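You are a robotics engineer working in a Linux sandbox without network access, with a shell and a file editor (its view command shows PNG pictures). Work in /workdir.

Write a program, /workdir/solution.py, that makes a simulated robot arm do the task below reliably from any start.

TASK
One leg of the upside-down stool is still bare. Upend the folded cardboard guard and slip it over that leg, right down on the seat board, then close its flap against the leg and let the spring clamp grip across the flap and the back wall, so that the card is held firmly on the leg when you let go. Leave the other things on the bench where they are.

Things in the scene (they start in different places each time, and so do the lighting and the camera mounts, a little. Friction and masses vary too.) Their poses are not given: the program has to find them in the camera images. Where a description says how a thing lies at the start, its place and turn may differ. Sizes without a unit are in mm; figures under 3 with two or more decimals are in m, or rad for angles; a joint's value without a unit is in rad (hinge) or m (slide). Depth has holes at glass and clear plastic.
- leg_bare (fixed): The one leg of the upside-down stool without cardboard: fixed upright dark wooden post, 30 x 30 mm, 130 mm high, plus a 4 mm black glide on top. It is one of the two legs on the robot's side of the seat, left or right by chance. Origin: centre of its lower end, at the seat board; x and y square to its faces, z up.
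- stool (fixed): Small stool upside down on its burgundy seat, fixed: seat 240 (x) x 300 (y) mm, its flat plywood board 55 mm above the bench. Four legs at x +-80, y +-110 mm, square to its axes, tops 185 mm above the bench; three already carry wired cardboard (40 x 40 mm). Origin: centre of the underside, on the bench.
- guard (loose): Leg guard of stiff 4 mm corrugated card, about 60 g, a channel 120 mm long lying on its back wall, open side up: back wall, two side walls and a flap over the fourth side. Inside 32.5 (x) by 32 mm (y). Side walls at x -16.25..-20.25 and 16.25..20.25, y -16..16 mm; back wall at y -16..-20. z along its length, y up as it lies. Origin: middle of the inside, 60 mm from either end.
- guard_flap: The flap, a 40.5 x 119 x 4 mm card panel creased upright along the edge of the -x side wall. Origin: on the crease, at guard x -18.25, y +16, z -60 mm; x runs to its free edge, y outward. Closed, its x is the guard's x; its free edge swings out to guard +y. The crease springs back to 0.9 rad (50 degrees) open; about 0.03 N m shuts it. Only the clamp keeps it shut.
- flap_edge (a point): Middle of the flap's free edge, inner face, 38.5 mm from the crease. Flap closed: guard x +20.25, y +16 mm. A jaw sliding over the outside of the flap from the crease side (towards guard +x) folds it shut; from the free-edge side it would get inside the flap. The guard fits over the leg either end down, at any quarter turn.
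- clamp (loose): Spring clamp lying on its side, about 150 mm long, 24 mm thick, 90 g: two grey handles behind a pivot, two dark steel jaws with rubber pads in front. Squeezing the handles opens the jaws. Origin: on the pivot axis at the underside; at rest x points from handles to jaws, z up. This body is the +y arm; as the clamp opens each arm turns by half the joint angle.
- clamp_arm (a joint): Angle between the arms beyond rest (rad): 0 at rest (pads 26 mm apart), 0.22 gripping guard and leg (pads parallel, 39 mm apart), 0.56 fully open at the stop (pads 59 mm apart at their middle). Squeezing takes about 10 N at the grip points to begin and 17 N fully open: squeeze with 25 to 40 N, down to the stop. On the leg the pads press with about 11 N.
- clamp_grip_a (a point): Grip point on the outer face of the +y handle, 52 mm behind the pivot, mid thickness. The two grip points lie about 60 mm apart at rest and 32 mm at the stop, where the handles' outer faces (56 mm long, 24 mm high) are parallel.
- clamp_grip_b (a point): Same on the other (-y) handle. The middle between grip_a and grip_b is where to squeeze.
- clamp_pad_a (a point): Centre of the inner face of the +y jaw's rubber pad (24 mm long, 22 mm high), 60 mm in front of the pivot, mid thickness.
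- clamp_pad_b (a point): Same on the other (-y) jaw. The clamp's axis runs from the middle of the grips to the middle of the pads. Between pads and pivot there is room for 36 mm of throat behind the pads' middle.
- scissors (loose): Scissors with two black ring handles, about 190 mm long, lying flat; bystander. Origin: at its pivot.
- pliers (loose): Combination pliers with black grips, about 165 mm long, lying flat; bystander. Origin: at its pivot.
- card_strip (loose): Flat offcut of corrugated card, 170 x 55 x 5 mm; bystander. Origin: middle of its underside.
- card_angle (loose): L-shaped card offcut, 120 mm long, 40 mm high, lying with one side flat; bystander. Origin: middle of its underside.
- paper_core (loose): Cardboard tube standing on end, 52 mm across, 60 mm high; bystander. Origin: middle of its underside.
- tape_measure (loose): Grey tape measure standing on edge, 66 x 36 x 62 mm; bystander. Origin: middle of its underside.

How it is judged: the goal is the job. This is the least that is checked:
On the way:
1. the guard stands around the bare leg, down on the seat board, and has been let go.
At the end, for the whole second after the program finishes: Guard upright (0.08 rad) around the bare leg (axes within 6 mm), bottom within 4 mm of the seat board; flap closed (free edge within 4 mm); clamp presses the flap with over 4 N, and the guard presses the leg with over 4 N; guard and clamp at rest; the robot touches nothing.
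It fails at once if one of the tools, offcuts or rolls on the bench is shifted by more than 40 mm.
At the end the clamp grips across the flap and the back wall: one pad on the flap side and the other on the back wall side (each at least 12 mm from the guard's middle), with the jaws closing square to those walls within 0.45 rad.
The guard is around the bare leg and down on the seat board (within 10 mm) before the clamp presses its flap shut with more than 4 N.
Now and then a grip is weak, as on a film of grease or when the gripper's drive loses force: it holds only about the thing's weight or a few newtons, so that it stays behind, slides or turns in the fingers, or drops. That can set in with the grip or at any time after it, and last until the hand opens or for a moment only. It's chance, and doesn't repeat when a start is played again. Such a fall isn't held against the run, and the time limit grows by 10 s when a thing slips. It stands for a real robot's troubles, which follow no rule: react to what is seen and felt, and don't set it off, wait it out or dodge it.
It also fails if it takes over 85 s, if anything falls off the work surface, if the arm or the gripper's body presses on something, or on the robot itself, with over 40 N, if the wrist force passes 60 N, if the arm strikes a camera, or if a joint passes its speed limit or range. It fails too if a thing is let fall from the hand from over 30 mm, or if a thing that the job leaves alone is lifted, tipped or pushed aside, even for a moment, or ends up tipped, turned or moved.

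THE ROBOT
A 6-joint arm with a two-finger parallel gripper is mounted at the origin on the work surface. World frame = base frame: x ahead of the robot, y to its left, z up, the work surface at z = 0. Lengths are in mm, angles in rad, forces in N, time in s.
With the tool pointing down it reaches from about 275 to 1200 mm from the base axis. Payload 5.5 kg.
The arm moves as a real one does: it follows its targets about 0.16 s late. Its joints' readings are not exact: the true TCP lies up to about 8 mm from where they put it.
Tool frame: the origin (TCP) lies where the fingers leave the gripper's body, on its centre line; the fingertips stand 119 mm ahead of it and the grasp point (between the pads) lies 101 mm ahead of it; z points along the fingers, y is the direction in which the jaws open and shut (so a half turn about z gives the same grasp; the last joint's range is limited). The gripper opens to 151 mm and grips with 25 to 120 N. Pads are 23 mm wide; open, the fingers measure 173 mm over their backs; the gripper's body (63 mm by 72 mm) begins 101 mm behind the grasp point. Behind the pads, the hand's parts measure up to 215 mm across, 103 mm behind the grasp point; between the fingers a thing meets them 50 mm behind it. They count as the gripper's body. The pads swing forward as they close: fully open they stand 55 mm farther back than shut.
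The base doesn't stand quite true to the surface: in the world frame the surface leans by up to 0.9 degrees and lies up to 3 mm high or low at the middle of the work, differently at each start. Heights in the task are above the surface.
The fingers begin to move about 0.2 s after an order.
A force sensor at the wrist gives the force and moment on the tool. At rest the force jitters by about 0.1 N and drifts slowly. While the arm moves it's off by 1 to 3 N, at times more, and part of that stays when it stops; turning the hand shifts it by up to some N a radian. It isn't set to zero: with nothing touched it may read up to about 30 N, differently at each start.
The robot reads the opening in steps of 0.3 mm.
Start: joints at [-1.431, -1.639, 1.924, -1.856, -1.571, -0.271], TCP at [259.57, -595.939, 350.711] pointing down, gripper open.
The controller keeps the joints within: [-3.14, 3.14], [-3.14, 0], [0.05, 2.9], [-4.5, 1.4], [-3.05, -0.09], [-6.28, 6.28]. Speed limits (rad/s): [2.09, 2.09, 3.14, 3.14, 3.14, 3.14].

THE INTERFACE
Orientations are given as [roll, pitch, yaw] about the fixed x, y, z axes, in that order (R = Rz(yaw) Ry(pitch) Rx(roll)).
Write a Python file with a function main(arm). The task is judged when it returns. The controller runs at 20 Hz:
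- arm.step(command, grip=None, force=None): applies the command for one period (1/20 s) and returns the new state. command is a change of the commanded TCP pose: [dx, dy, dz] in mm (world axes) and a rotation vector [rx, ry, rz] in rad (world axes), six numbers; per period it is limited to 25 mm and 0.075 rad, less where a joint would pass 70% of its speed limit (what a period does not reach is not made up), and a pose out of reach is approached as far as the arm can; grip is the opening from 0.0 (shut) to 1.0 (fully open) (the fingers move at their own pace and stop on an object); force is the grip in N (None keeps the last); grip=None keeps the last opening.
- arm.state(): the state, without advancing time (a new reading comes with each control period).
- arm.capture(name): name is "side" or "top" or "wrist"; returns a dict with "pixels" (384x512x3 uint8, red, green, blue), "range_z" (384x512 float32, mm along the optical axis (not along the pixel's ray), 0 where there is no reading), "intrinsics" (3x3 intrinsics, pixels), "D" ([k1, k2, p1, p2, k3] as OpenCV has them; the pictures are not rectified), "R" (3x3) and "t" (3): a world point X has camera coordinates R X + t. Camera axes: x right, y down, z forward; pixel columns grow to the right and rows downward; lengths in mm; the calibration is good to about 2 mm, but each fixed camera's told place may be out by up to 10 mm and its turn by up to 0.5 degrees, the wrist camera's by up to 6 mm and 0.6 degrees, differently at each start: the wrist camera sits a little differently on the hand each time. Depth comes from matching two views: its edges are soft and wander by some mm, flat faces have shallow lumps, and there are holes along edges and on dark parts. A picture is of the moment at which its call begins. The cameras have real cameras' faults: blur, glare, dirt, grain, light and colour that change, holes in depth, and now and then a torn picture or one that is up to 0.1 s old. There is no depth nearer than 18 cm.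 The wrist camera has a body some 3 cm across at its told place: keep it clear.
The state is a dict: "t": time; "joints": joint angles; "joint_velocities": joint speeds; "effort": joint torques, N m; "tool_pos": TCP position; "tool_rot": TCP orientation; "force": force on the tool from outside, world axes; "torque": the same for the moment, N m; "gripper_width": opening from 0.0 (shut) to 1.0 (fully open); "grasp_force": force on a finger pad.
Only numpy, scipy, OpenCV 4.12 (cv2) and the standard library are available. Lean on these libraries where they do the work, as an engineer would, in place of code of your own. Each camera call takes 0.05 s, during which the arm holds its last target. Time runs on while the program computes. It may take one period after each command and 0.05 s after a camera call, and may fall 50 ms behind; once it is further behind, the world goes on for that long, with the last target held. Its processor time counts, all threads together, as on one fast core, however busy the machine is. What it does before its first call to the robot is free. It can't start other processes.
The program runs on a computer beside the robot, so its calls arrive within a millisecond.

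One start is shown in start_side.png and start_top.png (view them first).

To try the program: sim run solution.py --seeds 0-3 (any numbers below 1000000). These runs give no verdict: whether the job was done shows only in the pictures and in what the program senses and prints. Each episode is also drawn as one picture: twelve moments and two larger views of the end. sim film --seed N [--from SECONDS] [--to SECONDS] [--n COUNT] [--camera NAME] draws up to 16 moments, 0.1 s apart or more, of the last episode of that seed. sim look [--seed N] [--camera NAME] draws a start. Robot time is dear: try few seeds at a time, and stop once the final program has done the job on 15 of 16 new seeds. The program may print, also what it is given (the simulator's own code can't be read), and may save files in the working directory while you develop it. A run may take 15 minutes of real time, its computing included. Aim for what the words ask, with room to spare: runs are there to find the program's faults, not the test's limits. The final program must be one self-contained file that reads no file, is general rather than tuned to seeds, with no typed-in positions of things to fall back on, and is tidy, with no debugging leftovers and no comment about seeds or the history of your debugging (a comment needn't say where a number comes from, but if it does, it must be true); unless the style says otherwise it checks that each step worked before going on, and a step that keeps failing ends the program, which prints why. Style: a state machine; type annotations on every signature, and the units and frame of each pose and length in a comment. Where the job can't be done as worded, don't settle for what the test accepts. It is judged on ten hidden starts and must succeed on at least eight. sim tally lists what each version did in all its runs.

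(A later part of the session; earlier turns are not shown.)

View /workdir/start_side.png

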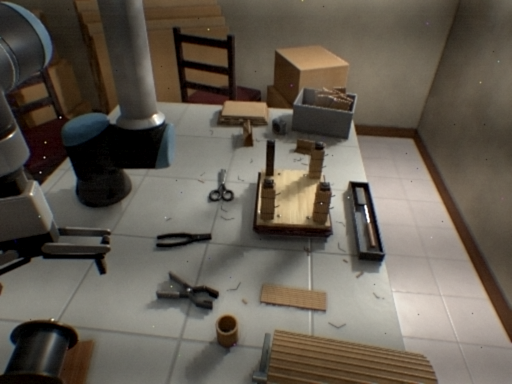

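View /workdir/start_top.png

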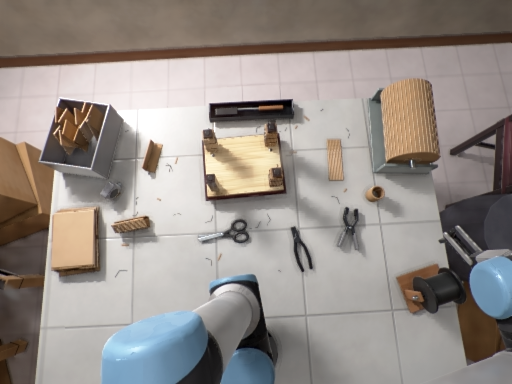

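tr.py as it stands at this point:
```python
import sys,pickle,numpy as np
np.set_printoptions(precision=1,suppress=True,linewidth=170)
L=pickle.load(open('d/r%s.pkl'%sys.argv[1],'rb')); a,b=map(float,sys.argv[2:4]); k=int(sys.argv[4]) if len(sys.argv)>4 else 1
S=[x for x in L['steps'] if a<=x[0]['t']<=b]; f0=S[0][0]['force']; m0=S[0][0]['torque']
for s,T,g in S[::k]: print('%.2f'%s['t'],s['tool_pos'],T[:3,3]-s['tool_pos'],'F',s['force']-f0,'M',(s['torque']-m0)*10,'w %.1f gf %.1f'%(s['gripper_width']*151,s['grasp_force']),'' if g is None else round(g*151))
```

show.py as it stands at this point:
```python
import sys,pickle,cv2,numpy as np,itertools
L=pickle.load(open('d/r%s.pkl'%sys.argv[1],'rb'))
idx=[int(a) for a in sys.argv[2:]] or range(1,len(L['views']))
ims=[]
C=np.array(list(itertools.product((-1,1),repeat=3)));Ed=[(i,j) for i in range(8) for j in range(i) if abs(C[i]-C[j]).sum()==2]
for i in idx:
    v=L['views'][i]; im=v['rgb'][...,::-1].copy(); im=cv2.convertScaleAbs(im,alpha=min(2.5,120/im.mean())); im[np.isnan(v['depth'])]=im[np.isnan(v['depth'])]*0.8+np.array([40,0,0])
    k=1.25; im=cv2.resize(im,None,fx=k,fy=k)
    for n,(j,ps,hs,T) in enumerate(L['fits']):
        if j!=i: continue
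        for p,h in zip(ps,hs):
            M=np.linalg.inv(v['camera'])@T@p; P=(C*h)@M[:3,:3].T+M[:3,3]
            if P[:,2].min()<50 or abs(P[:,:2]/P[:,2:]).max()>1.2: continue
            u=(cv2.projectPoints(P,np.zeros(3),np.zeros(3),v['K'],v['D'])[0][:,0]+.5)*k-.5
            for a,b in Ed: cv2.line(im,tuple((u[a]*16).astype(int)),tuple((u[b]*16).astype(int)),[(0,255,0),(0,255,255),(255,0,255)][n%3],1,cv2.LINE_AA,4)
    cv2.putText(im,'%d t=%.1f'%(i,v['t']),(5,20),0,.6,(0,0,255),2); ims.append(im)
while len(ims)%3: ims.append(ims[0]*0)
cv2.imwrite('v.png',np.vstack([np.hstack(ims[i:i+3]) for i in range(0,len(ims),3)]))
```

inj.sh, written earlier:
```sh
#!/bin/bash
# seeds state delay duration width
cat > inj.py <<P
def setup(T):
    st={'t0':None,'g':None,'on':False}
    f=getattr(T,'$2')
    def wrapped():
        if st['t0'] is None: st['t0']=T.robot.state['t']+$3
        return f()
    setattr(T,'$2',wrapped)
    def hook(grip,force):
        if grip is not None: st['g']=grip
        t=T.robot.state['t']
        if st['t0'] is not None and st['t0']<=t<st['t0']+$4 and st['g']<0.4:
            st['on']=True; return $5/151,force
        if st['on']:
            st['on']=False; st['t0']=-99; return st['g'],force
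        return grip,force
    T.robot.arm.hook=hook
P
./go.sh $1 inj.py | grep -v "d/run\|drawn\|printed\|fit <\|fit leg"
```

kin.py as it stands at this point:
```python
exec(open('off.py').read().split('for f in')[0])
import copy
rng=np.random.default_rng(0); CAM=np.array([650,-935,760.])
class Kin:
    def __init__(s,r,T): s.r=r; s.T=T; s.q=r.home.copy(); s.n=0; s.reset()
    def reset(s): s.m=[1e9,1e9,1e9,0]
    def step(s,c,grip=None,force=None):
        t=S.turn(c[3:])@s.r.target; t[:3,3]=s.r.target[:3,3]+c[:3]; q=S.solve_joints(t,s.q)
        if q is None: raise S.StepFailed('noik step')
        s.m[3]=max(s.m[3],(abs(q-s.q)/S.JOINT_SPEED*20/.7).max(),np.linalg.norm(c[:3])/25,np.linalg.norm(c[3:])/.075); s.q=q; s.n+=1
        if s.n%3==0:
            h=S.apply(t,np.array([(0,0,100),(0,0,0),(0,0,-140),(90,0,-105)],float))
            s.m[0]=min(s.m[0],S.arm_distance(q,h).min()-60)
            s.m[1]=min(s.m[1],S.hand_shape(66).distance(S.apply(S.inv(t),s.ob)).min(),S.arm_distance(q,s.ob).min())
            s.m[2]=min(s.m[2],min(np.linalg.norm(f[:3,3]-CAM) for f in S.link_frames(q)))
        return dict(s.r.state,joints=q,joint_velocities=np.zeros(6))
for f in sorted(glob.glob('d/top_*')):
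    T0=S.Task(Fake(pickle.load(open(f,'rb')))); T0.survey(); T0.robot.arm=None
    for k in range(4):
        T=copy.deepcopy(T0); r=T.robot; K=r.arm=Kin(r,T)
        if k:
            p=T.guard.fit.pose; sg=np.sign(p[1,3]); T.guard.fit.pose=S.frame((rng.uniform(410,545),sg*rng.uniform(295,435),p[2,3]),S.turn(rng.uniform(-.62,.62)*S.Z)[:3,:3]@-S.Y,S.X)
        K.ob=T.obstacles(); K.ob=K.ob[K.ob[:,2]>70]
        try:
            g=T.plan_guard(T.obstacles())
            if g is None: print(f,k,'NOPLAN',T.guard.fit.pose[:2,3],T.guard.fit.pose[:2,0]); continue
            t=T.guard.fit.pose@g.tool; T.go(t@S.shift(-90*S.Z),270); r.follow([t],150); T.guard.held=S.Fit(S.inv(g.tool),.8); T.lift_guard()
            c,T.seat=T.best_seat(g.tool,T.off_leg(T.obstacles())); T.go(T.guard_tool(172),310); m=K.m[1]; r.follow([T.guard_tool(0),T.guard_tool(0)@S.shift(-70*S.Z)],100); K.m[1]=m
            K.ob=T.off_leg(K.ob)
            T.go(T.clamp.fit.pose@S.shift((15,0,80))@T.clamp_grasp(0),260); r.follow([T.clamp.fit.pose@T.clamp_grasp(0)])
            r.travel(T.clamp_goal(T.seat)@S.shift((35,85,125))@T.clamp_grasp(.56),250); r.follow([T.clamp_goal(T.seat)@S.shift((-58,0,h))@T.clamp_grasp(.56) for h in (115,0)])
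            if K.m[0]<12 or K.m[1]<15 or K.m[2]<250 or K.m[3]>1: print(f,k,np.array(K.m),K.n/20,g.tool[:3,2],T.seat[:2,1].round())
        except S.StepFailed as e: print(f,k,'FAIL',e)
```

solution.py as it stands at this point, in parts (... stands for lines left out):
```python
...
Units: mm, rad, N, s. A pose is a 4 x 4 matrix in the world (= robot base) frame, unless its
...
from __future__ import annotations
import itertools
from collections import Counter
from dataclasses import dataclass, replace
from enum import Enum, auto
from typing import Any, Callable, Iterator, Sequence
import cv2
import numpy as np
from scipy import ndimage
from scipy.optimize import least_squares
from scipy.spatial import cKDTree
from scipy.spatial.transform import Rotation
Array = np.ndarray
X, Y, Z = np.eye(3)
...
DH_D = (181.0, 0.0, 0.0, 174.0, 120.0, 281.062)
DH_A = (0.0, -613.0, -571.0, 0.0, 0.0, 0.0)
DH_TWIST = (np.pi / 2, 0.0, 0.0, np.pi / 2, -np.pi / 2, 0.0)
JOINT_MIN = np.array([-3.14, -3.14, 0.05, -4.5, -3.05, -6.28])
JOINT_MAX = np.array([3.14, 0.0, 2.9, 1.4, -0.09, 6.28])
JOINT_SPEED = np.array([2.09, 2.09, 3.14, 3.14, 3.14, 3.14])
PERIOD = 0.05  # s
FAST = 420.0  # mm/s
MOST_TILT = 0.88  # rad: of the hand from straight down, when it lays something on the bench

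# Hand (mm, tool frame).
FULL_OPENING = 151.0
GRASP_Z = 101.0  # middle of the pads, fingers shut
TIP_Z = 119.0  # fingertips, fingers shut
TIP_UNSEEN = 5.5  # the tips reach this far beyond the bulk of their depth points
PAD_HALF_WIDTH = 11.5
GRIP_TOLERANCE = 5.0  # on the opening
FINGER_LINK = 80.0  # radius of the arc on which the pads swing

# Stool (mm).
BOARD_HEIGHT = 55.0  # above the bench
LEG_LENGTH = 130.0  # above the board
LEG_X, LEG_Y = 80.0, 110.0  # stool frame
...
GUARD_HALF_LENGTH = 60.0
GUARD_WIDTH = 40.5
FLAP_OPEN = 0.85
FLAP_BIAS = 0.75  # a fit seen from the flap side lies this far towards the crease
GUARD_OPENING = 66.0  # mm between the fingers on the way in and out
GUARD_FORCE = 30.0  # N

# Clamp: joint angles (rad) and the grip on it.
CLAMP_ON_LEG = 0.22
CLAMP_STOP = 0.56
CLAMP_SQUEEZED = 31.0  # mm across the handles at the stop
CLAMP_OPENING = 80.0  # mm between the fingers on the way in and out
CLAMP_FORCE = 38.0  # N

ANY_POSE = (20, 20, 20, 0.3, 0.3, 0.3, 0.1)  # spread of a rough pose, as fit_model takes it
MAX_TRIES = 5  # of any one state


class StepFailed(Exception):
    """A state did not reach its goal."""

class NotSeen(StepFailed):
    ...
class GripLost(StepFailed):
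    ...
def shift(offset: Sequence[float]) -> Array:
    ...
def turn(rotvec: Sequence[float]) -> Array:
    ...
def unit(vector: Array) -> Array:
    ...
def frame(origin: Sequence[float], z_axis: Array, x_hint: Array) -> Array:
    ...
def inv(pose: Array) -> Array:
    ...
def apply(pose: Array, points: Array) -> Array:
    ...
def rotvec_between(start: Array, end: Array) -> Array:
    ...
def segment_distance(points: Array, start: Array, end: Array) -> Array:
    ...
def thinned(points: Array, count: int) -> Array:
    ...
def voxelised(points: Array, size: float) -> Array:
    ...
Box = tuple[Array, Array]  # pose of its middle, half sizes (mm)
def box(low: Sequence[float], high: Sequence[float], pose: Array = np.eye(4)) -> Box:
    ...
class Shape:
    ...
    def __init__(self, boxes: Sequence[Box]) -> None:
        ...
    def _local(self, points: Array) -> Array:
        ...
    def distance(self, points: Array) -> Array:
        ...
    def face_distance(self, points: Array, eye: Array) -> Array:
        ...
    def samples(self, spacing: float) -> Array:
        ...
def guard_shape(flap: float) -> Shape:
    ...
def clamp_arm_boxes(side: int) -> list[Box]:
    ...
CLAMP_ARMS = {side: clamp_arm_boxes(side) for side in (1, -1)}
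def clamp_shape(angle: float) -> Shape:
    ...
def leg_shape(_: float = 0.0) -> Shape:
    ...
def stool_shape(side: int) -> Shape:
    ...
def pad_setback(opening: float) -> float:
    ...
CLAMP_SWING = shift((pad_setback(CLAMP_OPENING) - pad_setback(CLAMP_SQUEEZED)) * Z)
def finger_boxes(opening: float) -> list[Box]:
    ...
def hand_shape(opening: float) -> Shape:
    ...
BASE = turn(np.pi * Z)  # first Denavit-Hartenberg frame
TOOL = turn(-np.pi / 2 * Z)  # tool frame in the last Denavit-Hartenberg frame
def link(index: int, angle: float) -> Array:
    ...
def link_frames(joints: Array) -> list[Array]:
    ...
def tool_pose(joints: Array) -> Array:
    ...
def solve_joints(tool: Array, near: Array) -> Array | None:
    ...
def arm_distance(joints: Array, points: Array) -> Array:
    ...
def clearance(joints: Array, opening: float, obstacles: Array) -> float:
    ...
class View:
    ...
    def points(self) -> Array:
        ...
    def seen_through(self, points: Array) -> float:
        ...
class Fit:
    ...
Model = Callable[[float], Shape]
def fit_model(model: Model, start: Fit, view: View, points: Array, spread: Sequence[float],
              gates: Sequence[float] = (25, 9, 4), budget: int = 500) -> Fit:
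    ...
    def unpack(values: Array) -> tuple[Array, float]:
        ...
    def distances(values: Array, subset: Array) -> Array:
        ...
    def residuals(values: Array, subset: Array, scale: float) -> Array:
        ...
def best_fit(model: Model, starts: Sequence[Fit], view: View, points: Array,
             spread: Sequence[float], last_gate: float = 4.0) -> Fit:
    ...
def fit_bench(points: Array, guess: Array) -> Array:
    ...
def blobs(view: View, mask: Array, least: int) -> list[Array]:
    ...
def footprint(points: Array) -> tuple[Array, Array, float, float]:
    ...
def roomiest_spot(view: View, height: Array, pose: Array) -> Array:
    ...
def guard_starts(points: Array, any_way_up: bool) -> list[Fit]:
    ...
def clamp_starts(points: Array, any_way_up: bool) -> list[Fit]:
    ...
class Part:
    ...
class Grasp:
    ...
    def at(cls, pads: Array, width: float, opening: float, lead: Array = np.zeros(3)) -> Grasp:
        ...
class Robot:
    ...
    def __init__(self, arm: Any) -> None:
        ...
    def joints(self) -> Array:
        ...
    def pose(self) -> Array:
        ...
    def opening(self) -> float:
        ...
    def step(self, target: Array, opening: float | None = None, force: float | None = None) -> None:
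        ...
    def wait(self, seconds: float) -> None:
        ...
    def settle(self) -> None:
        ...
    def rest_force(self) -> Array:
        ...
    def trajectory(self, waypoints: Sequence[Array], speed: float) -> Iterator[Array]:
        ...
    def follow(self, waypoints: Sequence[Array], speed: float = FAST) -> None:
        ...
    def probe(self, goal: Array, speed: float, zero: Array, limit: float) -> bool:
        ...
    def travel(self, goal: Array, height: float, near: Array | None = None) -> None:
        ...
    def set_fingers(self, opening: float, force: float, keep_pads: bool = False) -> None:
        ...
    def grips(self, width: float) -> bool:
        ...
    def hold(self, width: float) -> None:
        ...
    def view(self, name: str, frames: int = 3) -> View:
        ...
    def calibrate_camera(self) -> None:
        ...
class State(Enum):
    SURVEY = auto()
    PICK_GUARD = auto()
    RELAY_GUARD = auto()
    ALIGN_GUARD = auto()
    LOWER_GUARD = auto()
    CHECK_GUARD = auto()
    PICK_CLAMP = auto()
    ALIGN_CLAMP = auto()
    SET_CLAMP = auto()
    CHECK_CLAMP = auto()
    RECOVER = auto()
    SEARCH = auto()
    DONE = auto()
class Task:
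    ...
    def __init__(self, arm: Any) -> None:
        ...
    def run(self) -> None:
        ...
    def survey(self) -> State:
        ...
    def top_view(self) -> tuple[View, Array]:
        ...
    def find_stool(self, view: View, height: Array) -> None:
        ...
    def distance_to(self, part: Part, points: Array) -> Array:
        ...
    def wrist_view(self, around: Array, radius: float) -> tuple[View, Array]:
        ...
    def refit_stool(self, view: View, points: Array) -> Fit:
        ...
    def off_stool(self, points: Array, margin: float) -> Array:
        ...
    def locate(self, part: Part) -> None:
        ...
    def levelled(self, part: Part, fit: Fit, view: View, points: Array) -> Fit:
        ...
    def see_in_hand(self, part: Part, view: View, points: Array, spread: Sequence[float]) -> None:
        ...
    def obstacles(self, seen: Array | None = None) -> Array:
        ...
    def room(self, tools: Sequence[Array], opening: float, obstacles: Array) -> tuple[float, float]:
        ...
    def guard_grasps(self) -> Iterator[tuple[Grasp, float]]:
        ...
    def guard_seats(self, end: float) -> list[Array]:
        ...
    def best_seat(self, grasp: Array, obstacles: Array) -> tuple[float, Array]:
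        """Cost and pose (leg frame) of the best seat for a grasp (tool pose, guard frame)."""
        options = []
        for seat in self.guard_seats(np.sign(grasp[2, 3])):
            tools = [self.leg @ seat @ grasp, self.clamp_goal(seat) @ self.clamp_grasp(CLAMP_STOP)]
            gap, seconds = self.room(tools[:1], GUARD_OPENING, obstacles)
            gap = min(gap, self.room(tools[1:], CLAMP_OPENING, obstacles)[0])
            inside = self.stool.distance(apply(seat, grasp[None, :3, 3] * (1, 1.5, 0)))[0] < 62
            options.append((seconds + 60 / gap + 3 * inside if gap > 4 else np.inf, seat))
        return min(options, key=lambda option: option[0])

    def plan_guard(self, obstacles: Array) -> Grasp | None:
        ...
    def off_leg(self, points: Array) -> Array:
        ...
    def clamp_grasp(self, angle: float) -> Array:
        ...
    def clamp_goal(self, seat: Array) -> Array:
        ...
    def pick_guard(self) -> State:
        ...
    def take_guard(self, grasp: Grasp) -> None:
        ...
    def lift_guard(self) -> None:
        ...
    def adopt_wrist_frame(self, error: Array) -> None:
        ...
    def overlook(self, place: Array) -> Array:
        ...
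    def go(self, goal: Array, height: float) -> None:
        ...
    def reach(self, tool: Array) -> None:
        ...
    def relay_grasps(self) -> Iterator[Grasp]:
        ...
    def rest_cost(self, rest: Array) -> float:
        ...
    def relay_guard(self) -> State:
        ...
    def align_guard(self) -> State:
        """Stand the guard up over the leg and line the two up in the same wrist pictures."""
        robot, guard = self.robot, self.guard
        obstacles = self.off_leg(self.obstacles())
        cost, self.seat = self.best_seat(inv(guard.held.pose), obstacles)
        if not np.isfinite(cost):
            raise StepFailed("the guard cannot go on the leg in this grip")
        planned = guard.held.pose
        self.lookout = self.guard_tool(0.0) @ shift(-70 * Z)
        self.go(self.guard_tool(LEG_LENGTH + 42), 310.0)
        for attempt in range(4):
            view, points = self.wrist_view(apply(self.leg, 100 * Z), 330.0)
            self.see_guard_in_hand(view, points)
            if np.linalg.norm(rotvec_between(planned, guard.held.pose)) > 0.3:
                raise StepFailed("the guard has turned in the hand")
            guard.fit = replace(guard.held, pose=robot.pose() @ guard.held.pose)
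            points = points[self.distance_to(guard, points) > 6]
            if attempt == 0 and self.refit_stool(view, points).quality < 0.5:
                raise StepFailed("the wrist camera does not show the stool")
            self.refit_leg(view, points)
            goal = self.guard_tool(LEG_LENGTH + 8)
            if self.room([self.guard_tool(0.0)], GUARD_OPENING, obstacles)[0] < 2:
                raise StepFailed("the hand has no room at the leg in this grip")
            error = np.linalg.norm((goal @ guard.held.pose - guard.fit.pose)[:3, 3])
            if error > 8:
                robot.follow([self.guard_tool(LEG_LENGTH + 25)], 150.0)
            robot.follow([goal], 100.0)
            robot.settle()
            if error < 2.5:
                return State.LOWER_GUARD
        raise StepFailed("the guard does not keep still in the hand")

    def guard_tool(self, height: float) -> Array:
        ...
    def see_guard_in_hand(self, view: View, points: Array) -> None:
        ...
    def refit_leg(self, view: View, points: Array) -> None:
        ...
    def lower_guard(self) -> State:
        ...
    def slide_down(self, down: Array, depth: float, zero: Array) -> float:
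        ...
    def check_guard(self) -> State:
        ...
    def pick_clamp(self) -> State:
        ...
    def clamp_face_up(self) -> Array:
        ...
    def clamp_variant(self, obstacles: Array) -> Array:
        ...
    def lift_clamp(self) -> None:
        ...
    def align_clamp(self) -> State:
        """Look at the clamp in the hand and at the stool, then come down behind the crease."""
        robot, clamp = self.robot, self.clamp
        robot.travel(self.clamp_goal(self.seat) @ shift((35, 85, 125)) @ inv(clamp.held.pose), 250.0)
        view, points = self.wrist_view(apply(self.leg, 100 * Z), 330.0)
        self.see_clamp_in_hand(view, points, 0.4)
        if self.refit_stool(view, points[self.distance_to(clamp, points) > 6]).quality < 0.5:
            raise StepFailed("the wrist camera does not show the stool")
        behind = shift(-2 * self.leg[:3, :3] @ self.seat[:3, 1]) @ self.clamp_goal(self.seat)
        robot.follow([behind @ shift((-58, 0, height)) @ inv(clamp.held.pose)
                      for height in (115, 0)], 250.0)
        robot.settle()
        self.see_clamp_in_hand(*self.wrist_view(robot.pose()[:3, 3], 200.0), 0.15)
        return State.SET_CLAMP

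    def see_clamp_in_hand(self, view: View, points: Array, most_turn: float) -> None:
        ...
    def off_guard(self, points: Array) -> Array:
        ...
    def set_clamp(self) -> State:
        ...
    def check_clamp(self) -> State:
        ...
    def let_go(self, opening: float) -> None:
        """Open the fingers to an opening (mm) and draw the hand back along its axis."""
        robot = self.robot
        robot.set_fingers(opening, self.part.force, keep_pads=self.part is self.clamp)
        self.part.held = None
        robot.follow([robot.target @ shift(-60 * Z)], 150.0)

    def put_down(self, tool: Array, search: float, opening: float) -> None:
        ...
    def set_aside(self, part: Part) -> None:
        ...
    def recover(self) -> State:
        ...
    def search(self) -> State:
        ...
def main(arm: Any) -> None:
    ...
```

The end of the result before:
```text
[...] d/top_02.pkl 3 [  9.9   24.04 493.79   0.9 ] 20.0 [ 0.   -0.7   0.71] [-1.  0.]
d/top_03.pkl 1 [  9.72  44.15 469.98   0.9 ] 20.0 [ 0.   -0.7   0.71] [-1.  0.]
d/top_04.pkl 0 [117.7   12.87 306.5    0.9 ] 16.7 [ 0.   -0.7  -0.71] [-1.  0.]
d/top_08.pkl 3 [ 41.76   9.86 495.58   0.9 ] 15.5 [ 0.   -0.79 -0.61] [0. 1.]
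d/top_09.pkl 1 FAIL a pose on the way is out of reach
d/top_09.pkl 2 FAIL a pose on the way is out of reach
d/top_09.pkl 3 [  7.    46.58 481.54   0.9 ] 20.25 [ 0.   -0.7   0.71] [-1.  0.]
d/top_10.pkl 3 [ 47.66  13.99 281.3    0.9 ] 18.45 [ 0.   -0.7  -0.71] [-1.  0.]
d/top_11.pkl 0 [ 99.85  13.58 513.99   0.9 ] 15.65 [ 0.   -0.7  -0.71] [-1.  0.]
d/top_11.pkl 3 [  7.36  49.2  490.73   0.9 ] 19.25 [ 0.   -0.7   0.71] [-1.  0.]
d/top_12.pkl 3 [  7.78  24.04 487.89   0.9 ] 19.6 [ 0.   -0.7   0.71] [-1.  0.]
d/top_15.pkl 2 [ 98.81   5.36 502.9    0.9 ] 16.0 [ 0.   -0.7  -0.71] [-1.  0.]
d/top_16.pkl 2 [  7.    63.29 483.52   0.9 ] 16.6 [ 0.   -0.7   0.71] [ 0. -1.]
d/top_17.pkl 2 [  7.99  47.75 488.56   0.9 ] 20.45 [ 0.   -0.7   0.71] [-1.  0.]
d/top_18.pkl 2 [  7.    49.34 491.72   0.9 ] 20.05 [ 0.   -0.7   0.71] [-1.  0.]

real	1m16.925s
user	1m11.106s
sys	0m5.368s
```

```bash
cd /workdir; sed -i "s/        except S.StepFailed as e: print(f,k,'FAIL',e)/        except S.StepFailed as e:\n            import traceback; print(f,k,'FAIL',T.guard.fit.pose[:2,3],T.guard.fit.pose[:2,0],g.tool[:3,2],K.q,[l.lineno for l in traceback.extract_tb(e.__traceback__)],S.solve_joints(t,K.q),S.solve_joints(t@S.shift(-90*S.Z),K.q),T.seat[:2,1])/; s/^    for k in range(4):/    for k in range(4):/" kin.py; OMP_NUM_THREADS=1 python3 kin.py | grep "FAIL\|NOPLAN"
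```

```text
d/top_09.pkl 1 FAIL [477.15 369.1 ] [0.94 0.35] [ 0.   -0.79 -0.61] [-0.4  -2.21  2.56 -2.74 -1.14 -3.52] [28, 618, 603] [-0.11 -1.46  2.31 -2.09 -0.99 -2.13] [-0.19 -1.56  2.23 -1.86 -1.02 -2.23] [-1.  0.]
d/top_09.pkl 2 FAIL [465.98 397.83] [0.97 0.26] [ 0.   -0.79 -0.61] [-0.4  -2.21  2.56 -2.74 -1.14 -3.52] [28, 618, 603] [-0.07 -1.5   2.38 -2.2  -0.95 -1.99] [-0.17 -1.61  2.3  -1.94 -0.98 -2.1 ] [-1.  0.]
```

```bash
cd /workdir; python3 - <<'E'
s=open('solution.py').read()
i=s.index("            tools = [self.leg @ seat @ grasp"); j=s.index("            inside = self")
s=s[:i]+'''            tool = self.leg @ seat @ grasp
            gap, seconds = self.room([tool, tool @ shift(-LOOK_BACK * Z)], GUARD_OPENING, obstacles)
            clamping = self.clamp_goal(seat) @ shift(-CLAMP_RUN_UP * X) @ self.clamp_grasp(CLAMP_STOP)
            gap = min(gap, self.room([clamping], CLAMP_OPENING, obstacles)[0])
'''+s[j:]
s=s.replace("self.guard_tool(0.0) @ shift(-70 * Z)","self.guard_tool(0.0) @ shift(-LOOK_BACK * Z)")
s=s.replace("robot.target @ shift(-60 * Z)","robot.target @ shift(-LOOK_BACK * Z)")
s=s.replace("shift((-58, 0, height))","shift((-CLAMP_RUN_UP, 0, height))")
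s=s.replace("CLAMP_FORCE = 38.0  # N\n","CLAMP_FORCE = 38.0  # N\nCLAMP_RUN_UP = 58.0  # mm that the open jaws slide on to the guard\n")
s=s.replace("GRIP_TOLERANCE =","LOOK_BACK = 65.0  # how far the hand draws back after letting go\nGRIP_TOLERANCE =")
open('solution.py','w').write(s)
E
sed -i 's/S.shift(-70\*S.Z)/S.shift(-65*S.Z)/' kin.py; OMP_NUM_THREADS=1 python3 kin.py | cut -c1-150 & ./inj.sh 21 align_guard 3.0 0.3 52; ./inj.sh 33-34 align_clamp 0.8 3 55;  ./inj.sh 8,10 set_clamp 0.9 0.6 75; wait
```

```text
seed 21: stopped at 27.43 s: the force at the wrist passed 60 N (27.43 s, 2.84 s of it while the program computed)
  peaks (forces smoothed over 0.04 s; joint_speed as a share of its limit): {'wrist_N': 61.48, 'joint_speed': 0.45}
      0.0 s  SURVEY
      1.0 s  PICK_GUARD
      7.8 s  ALIGN_GUARD
     11.4 s  ALIGN_GUARD failed: the grip gave way (opening 52 mm)
     11.4 s  RECOVER
     13.5 s  SEARCH
     17.6 s  PICK_GUARD
     21.1 s  RELAY_GUARD
    cam [ 1.78  1.11 -0.74] top [5.69 0.68 2.45] t 27.3917
1 run
d/top_00.pkl 1 [ 52.62   8.22 461.07   0.9 ] 15.65 [ 0.   -0.7   0.71] [ 0. -1.]
d/top_02.pkl 3 [  9.9   57.9  493.79   0.9 ] 16.0 [ 0.   -0.7   0.71] [ 0. -1.]
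d/top_03.pkl 1 [  9.72  44.15 469.98   0.9 ] 19.95 [ 0.   -0.7   0.71] [-1.  0.]
d/top_04.pkl 0 [117.7   12.87 306.5    0.9 ] 16.65 [ 0.   -0.7  -0.71] [-1.  0.]
d/top_08.pkl 3 [ 41.76   9.86 495.58   0.9 ] 15.45 [ 0.   -0.79 -0.61] [0. 1.]
d/top_09.pkl 3 [  7.    47.09 481.54   0.9 ] 20.2 [ 0.   -0.7   0.71] [-1.  0.]
d/top_10.pkl 3 [ 51.62  13.99 281.3    0.9 ] 15.3 [ 0.   -0.7  -0.71] [0. 1.]
d/top_11.pkl 0 [ 61.76  13.58 513.99   0.9 ] 15.45 [ 0.   -0.7  -0.71] [0. 1.]
d/top_11.pkl 3 [  7.36  49.78 490.73   0.9 ] 19.2 [ 0.   -0.7   0.71] [-1.  0.]
d/top_12.pkl 3 [  7.78  57.08 487.89   0.9 ] 16.6 [ 0.   -0.7   0.71] [ 0. -1.]
d/top_15.pkl 2 [ 63.     5.36 502.9    0.9 ] 15.3 [ 0.   -0.7  -0.71] [0. 1.]
d/top_16.pkl 2 [  7.    63.29 483.52   0.9 ] 16.55 [ 0.   -0.7   0.71] [ 0. -1.]
d/top_17.pkl 2 [  7.99  47.75 488.56   0.9 ] 20.45 [ 0.   -0.7   0.71] [-1.  0.]
d/top_18.pkl 2 [  7.    48.3  491.72   0.9 ] 20.05 [ 0.   -0.7   0.71] [-1.  0.]
seed 33: ran (54.82 s, 2.42 s of it while the program computed)
  peaks (forces smoothed over 0.04 s; joint_speed as a share of its limit): {'wrist_N': 11.3, 'joint_speed': 0.37}
      0.0 s  SURVEY
      0.9 s  PICK_GUARD
      8.1 s  ALIGN_GUARD
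     12.8 s  LOWER_GUARD
     18.2 s  CHECK_GUARD
     18.8 s  PICK_CLAMP
     27.1 s  ALIGN_CLAMP
     28.2 s  ALIGN_CLAMP failed: the grip gave way (opening 36 mm)
     28.2 s  RECOVER
     38.9 s  PICK_CLAMP
     44.0 s  ALIGN_CLAMP
     48.7 s  SET_CLAMP
     52.2 s  CHECK_CLAMP
    FINAL 0.025155591009962563 0.25935959166015266 -2.434634910224508 0.23224326320588665 [ 1. -0. -0.]
    Done: the guard is clamped on the leg.
    cam [5.4  0.83 2.13] top [5.65 2.36 7.76] t 53.125
seed 34: ran (55.84 s, 3.59 s of it while the program computed)
  peaks (forces smoothed over 0.04 s; joint_speed as a share of its limit): {'wrist_N': 15.55, 'joint_speed': 0.41}
      0.0 s  SURVEY
      1.4 s  PICK_GUARD
      9.0 s  ALIGN_GUARD
     13.6 s  LOWER_GUARD
     19.0 s  CHECK_GUARD
     19.4 s  PICK_CLAMP
     27.3 s  ALIGN_CLAMP
     28.3 s  ALIGN_CLAMP failed: the grip gave way (opening 36 mm)
     28.3 s  RECOVER
     39.3 s  PICK_CLAMP
     44.3 s  ALIGN_CLAMP
     49.8 s  SET_CLAMP
     53.2 s  CHECK_CLAMP
    FINAL 0.7513481027596427 0.31316390743864553 -0.17454013436829818 0.23682310773788767 [ 1.    0.01 -0.  ]
    Done: the guard is clamped on the leg.
    cam [-3.71 -0.86 -0.08] top [ 1.48 -2.75  3.77] t 54.125
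2 run
seed 8: ran (63.3 s, 3.9 s of it while the program computed)
  peaks (forces smoothed over 0.04 s; joint_speed as a share of its limit): {'wrist_N': 15.52, 'joint_speed': 0.47}
      0.0 s  SURVEY
      1.1 s  PICK_GUARD
      8.5 s  ALIGN_GUARD
     13.0 s  LOWER_GUARD
     18.4 s  CHECK_GUARD
     18.9 s  PICK_CLAMP
     26.1 s  ALIGN_CLAMP
     30.9 s  SET_CLAMP
     32.0 s  SET_CLAMP failed: the grip gave way (opening 36 mm)
     32.0 s  RECOVER
     35.1 s  SEARCH
     37.9 s  PICK_CLAMP
     41.4 s  PICK_CLAMP failed: the wrist camera does not show the clamp
     41.4 s  RECOVER
     42.6 s  SEARCH
     45.5 s  PICK_CLAMP
     53.5 s  ALIGN_CLAMP
     57.2 s  SET_CLAMP
     60.6 s  CHECK_CLAMP
    FINAL 1.2807728345413096 0.6059300430999908 0.880640303324606 0.22313575180095607 [1.   0.01 0.02]
    Done: the guard is clamped on the leg.
    cam [-1.96 -0.74 -0.68] top [ 5.43 -1.57  5.97] t 61.675
seed 10: ran (57.11 s, 3.06 s of it while the program computed)
  peaks (forces smoothed over 0.04 s; joint_speed as a share of its limit): {'wrist_N': 10.67, 'joint_speed': 0.46}
      0.0 s  SURVEY
      1.0 s  PICK_GUARD
      6.9 s  ALIGN_GUARD
     11.9 s  LOWER_GUARD
     18.6 s  CHECK_GUARD
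     19.3 s  PICK_CLAMP
     27.3 s  ALIGN_CLAMP
     31.6 s  SET_CLAMP
     32.7 s  SET_CLAMP failed: the grip gave way (opening 36 mm)
     32.7 s  RECOVER
     35.8 s  SEARCH
     39.0 s  PICK_CLAMP
     47.6 s  ALIGN_CLAMP
     51.0 s  SET_CLAMP
     54.5 s  CHECK_CLAMP
    FINAL 0.17742836487376223 -0.849797291870948 0.5798004466183286 0.23669734045784208 [ 1.    0.06 -0.02]
    Done: the guard is clamped on the leg.
    cam [-4.18 -3.84  2.38] top [ 4.08 -3.91 -3.1 ] t 55.4833
2 run
```

```bash
cd /workdir; python3 tr.py 21 25.2 27.5 2; python3 show.py 8 9 10 11 12; sim film --seed 21 --from 25.5 --to 27.4 --n 8 --camera wrist; grep -A40 "seed 8:" o.txt | grep -A12 "35.1"
```

View /workdir/v.png

```text
25.24 [ 433.6 -120.1  186.7] [ 2.7  3.1 -3.1] F [0. 0. 0.] M [0. 0. 0.] w 91.9 gf 0.0 
25.34 [ 437.1 -116.7  182.7] [ 4.5  4.9 -5.7] F [-0.4  1.  -1. ] M [-0.2 -0.  -0.1] w 91.9 gf 0.0 
25.44 [ 441.7 -112.   176.9] [ 5.2  5.5 -6.6] F [ 0.9 -0.7  0.2] M [-0.1  0.1 -0.2] w 91.9 gf 0.0 
25.54 [ 446.8 -106.9  170.5] [ 5.4  5.7 -6.8] F [1.2 0.3 1.1] M [-0.3  0.1 -0.2] w 91.9 gf 0.0 
25.64 [ 452.  -101.8  164.1] [ 5.1  5.3 -6.3] F [ 0.9 -0.5 -0.5] M [-0.2  0.1 -0.3] w 91.9 gf 0.0 
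25.74 [455.9 -97.7 159. ] [ 2.8  2.7 -3.3] F [ 1.   0.6 -0.9] M [-0.1  0.2 -0.2] w 91.9 gf 0.0 
25.84 [457.7 -95.7 156.7] [ 1.   0.8 -1. ] F [-0.   0.8 -1. ] M [-0.2  0.1 -0.1] w 91.9 gf 0.0 
25.94 [458.4 -95.1 155.9] [ 0.6  0.5 -0.7] F [-0.   0.9 -0.2] M [-0.2  0.1 -0.1] w 91.9 gf 0.0 
26.04 [459.5 -94.3 154.8] [ 1.6  1.7 -2.1] F [-0.3  0.2  0.2] M [-0.2  0.1 -0.3] w 91.9 gf 0.0 
26.14 [461.3 -92.5 152.6] [ 2.2  2.3 -2.8] F [-0.2 -0.1  0.2] M [-0.2  0.1 -0.2] w 91.9 gf 0.0 
26.24 [463.4 -90.4 149.9] [ 2.2  2.2 -2.7] F [ 0.7 -0.3 -0.3] M [-0.1  0.3 -0.2] w 91.9 gf 0.0 
26.34 [465.  -88.7 147.8] [ 1.1  1.1 -1.3] F [ 0.1  0.4 -0.4] M [-0.1  0.1 -0.2] w 91.9 gf 0.0 
26.44 [465.7 -87.9 146.9] [ 0.4  0.3 -0.4] F [ 0.3 -0.2 -0.5] M [-0.   0.  -0.1] w 91.9 gf 0.0 
26.54 [466.  -87.7 146.6] [ 0.2  0.2 -0.3] F [ 0.2  0.1 -0.3] M [-0.2  0.1 -0.1] w 91.9 gf 0.0 
26.64 [466.4 -87.4 146.2] [ 0.5  0.6 -0.7] F [ 0.  -0.1 -0.6] M [-0.3 -0.  -0.2] w 91.9 gf 0.0 
26.74 [467.  -86.8 145.4] [ 0.7  0.8 -0.9] F [ 0.1 -0.2 -0.6] M [-0.6  0.3 -0.3] w 91.9 gf 0.2 
26.84 [467.7 -86.4 144.7] [ 0.5  0.9 -0.9] F [-8.2 -3.5  9.9] M [6.1 6.9 7.8] w 92.2 gf 6.4 
26.94 [468.  -86.4 144.6] [-0.3  0.   0.1] F [-16.8  -3.9  17.7] M [21.2 18.2 24.1] w 92.2 gf 11.5 
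27.04 [467.6 -86.7 145. ] [-0.6 -0.4  0.6] F [-4.8 -0.   5.7] M [10.8  3.7  8.7] w 92.2 gf 4.0 
27.14 [467.  -87.1 145.6] [-0.4 -0.4  0.5] F [-0.4  0.3  0.2] M [0.9 0.4 0.6] w 91.9 gf 0.1 0
27.24 [466.8 -87.4 145.9] [-0.1 -0.1  0.1] F [ 0.3  0.1 -0.2] M [-0.2  0.1 -0.2] w 91.9 gf 0.0 0
27.34 [466.7 -87.5 146. ] [-0.  -0.   0.1] F [-9.1 -3.5  1.7] M [-6.5 25.7 12.4] w 85.6 gf 4.2 0
picture: /workdir/pics/part_1_21.png
     35.1 s  SEARCH
          fit clamp_shape d [-1.03  0.1   0.32] deg [ 0.47 -0.24 -0.53] j 0.01 n 175 q 0.86
     37.9 s  PICK_CLAMP
          fit clamp_shape d [3.46 3.38 4.86] deg [ 3.58 -2.25 -0.38] j 0.10 n 2640 q 0.53
          fit clamp_shape d [-1.53 -1.87  0.53] deg [-4.43  2.66  0.93] j 0.11 n 2249 q 0.37
     41.4 s  PICK_CLAMP failed: the wrist camera does not show the clamp
     41.4 s  RECOVER
     42.6 s  SEARCH
          fit clamp_shape d [ 0.45 -0.17  0.22] deg [-0.13  0.03 -0.24] j 0.02 n 179 q 0.80
     45.5 s  PICK_CLAMP
          fit clamp_shape d [4.69 5.38 0.92] deg [-3.98 -1.01  0.82] j 0.03 n 2877 q 0.63
          fit clamp_shape d [-2.6   1.05  0.22] deg [ 0.75  1.6  -0.03] j 0.03 n 2936 q 0.65
          fit clamp_shape d [ 1.01 -0.81  1.65] deg [ 0.13  0.04 -0.11] j 0.01 n 2214 q 0.45
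```

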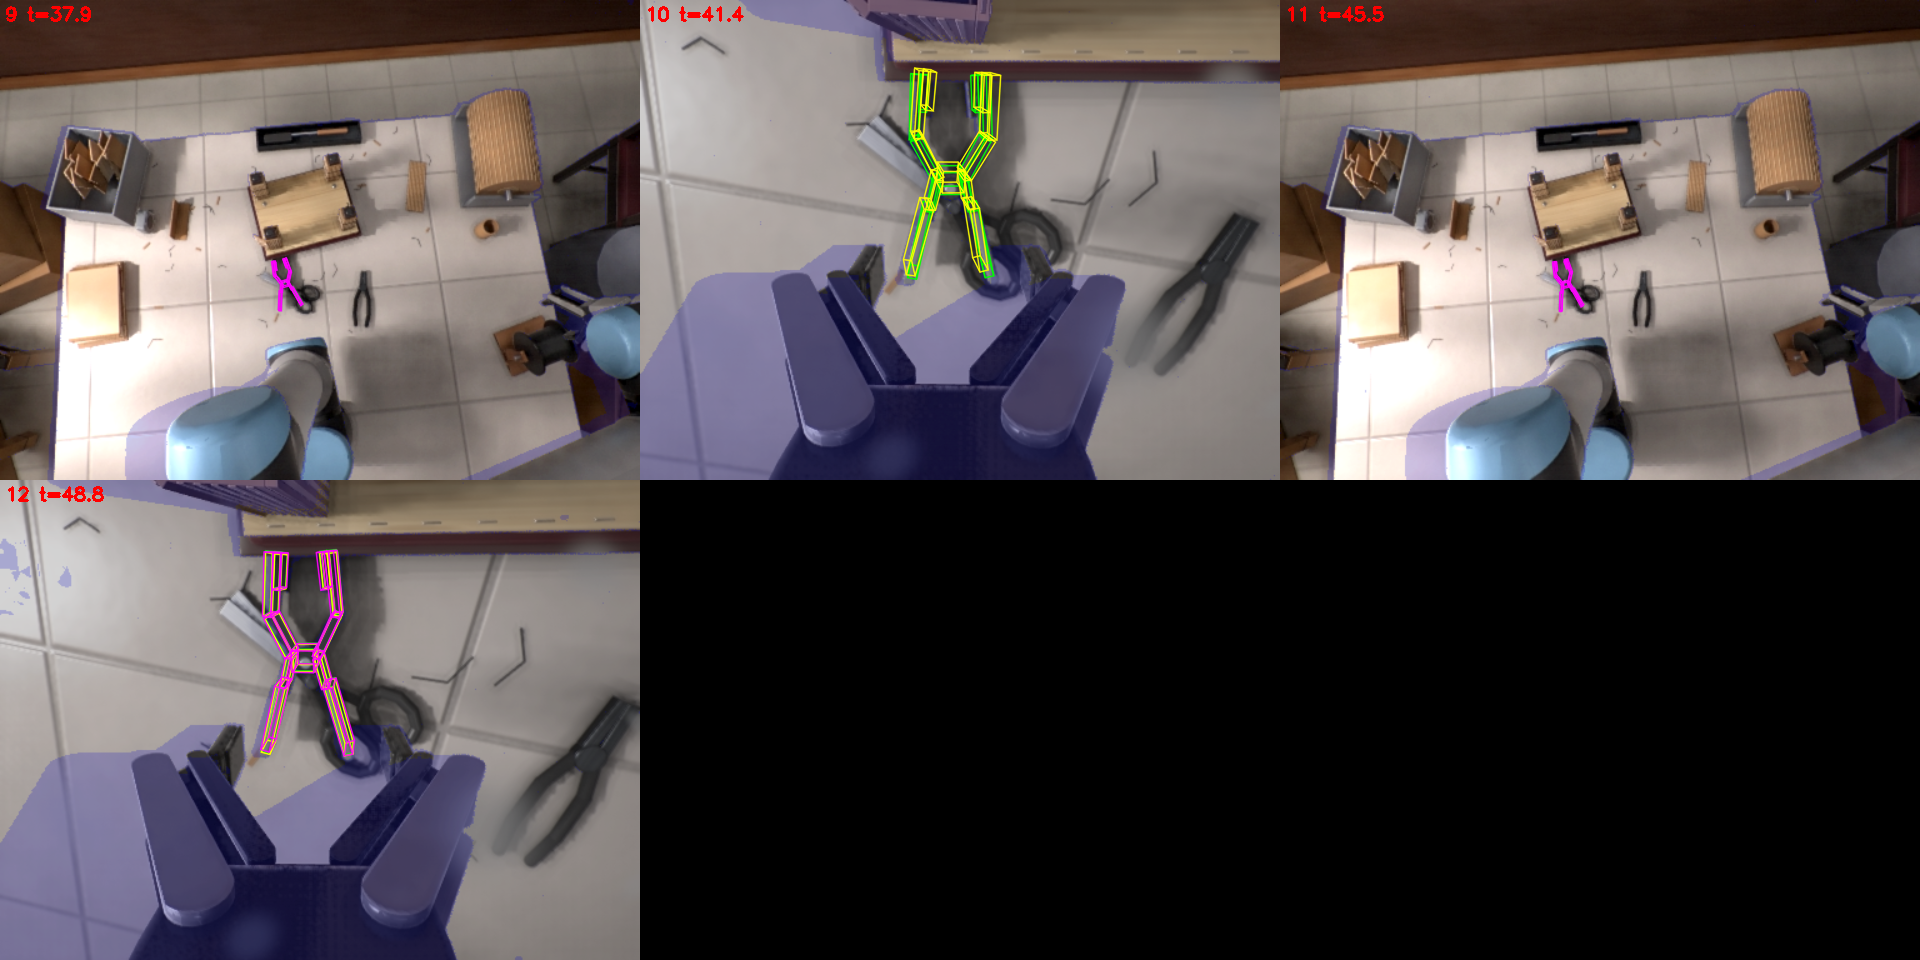

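View /workdir/pics/part_1_21.png

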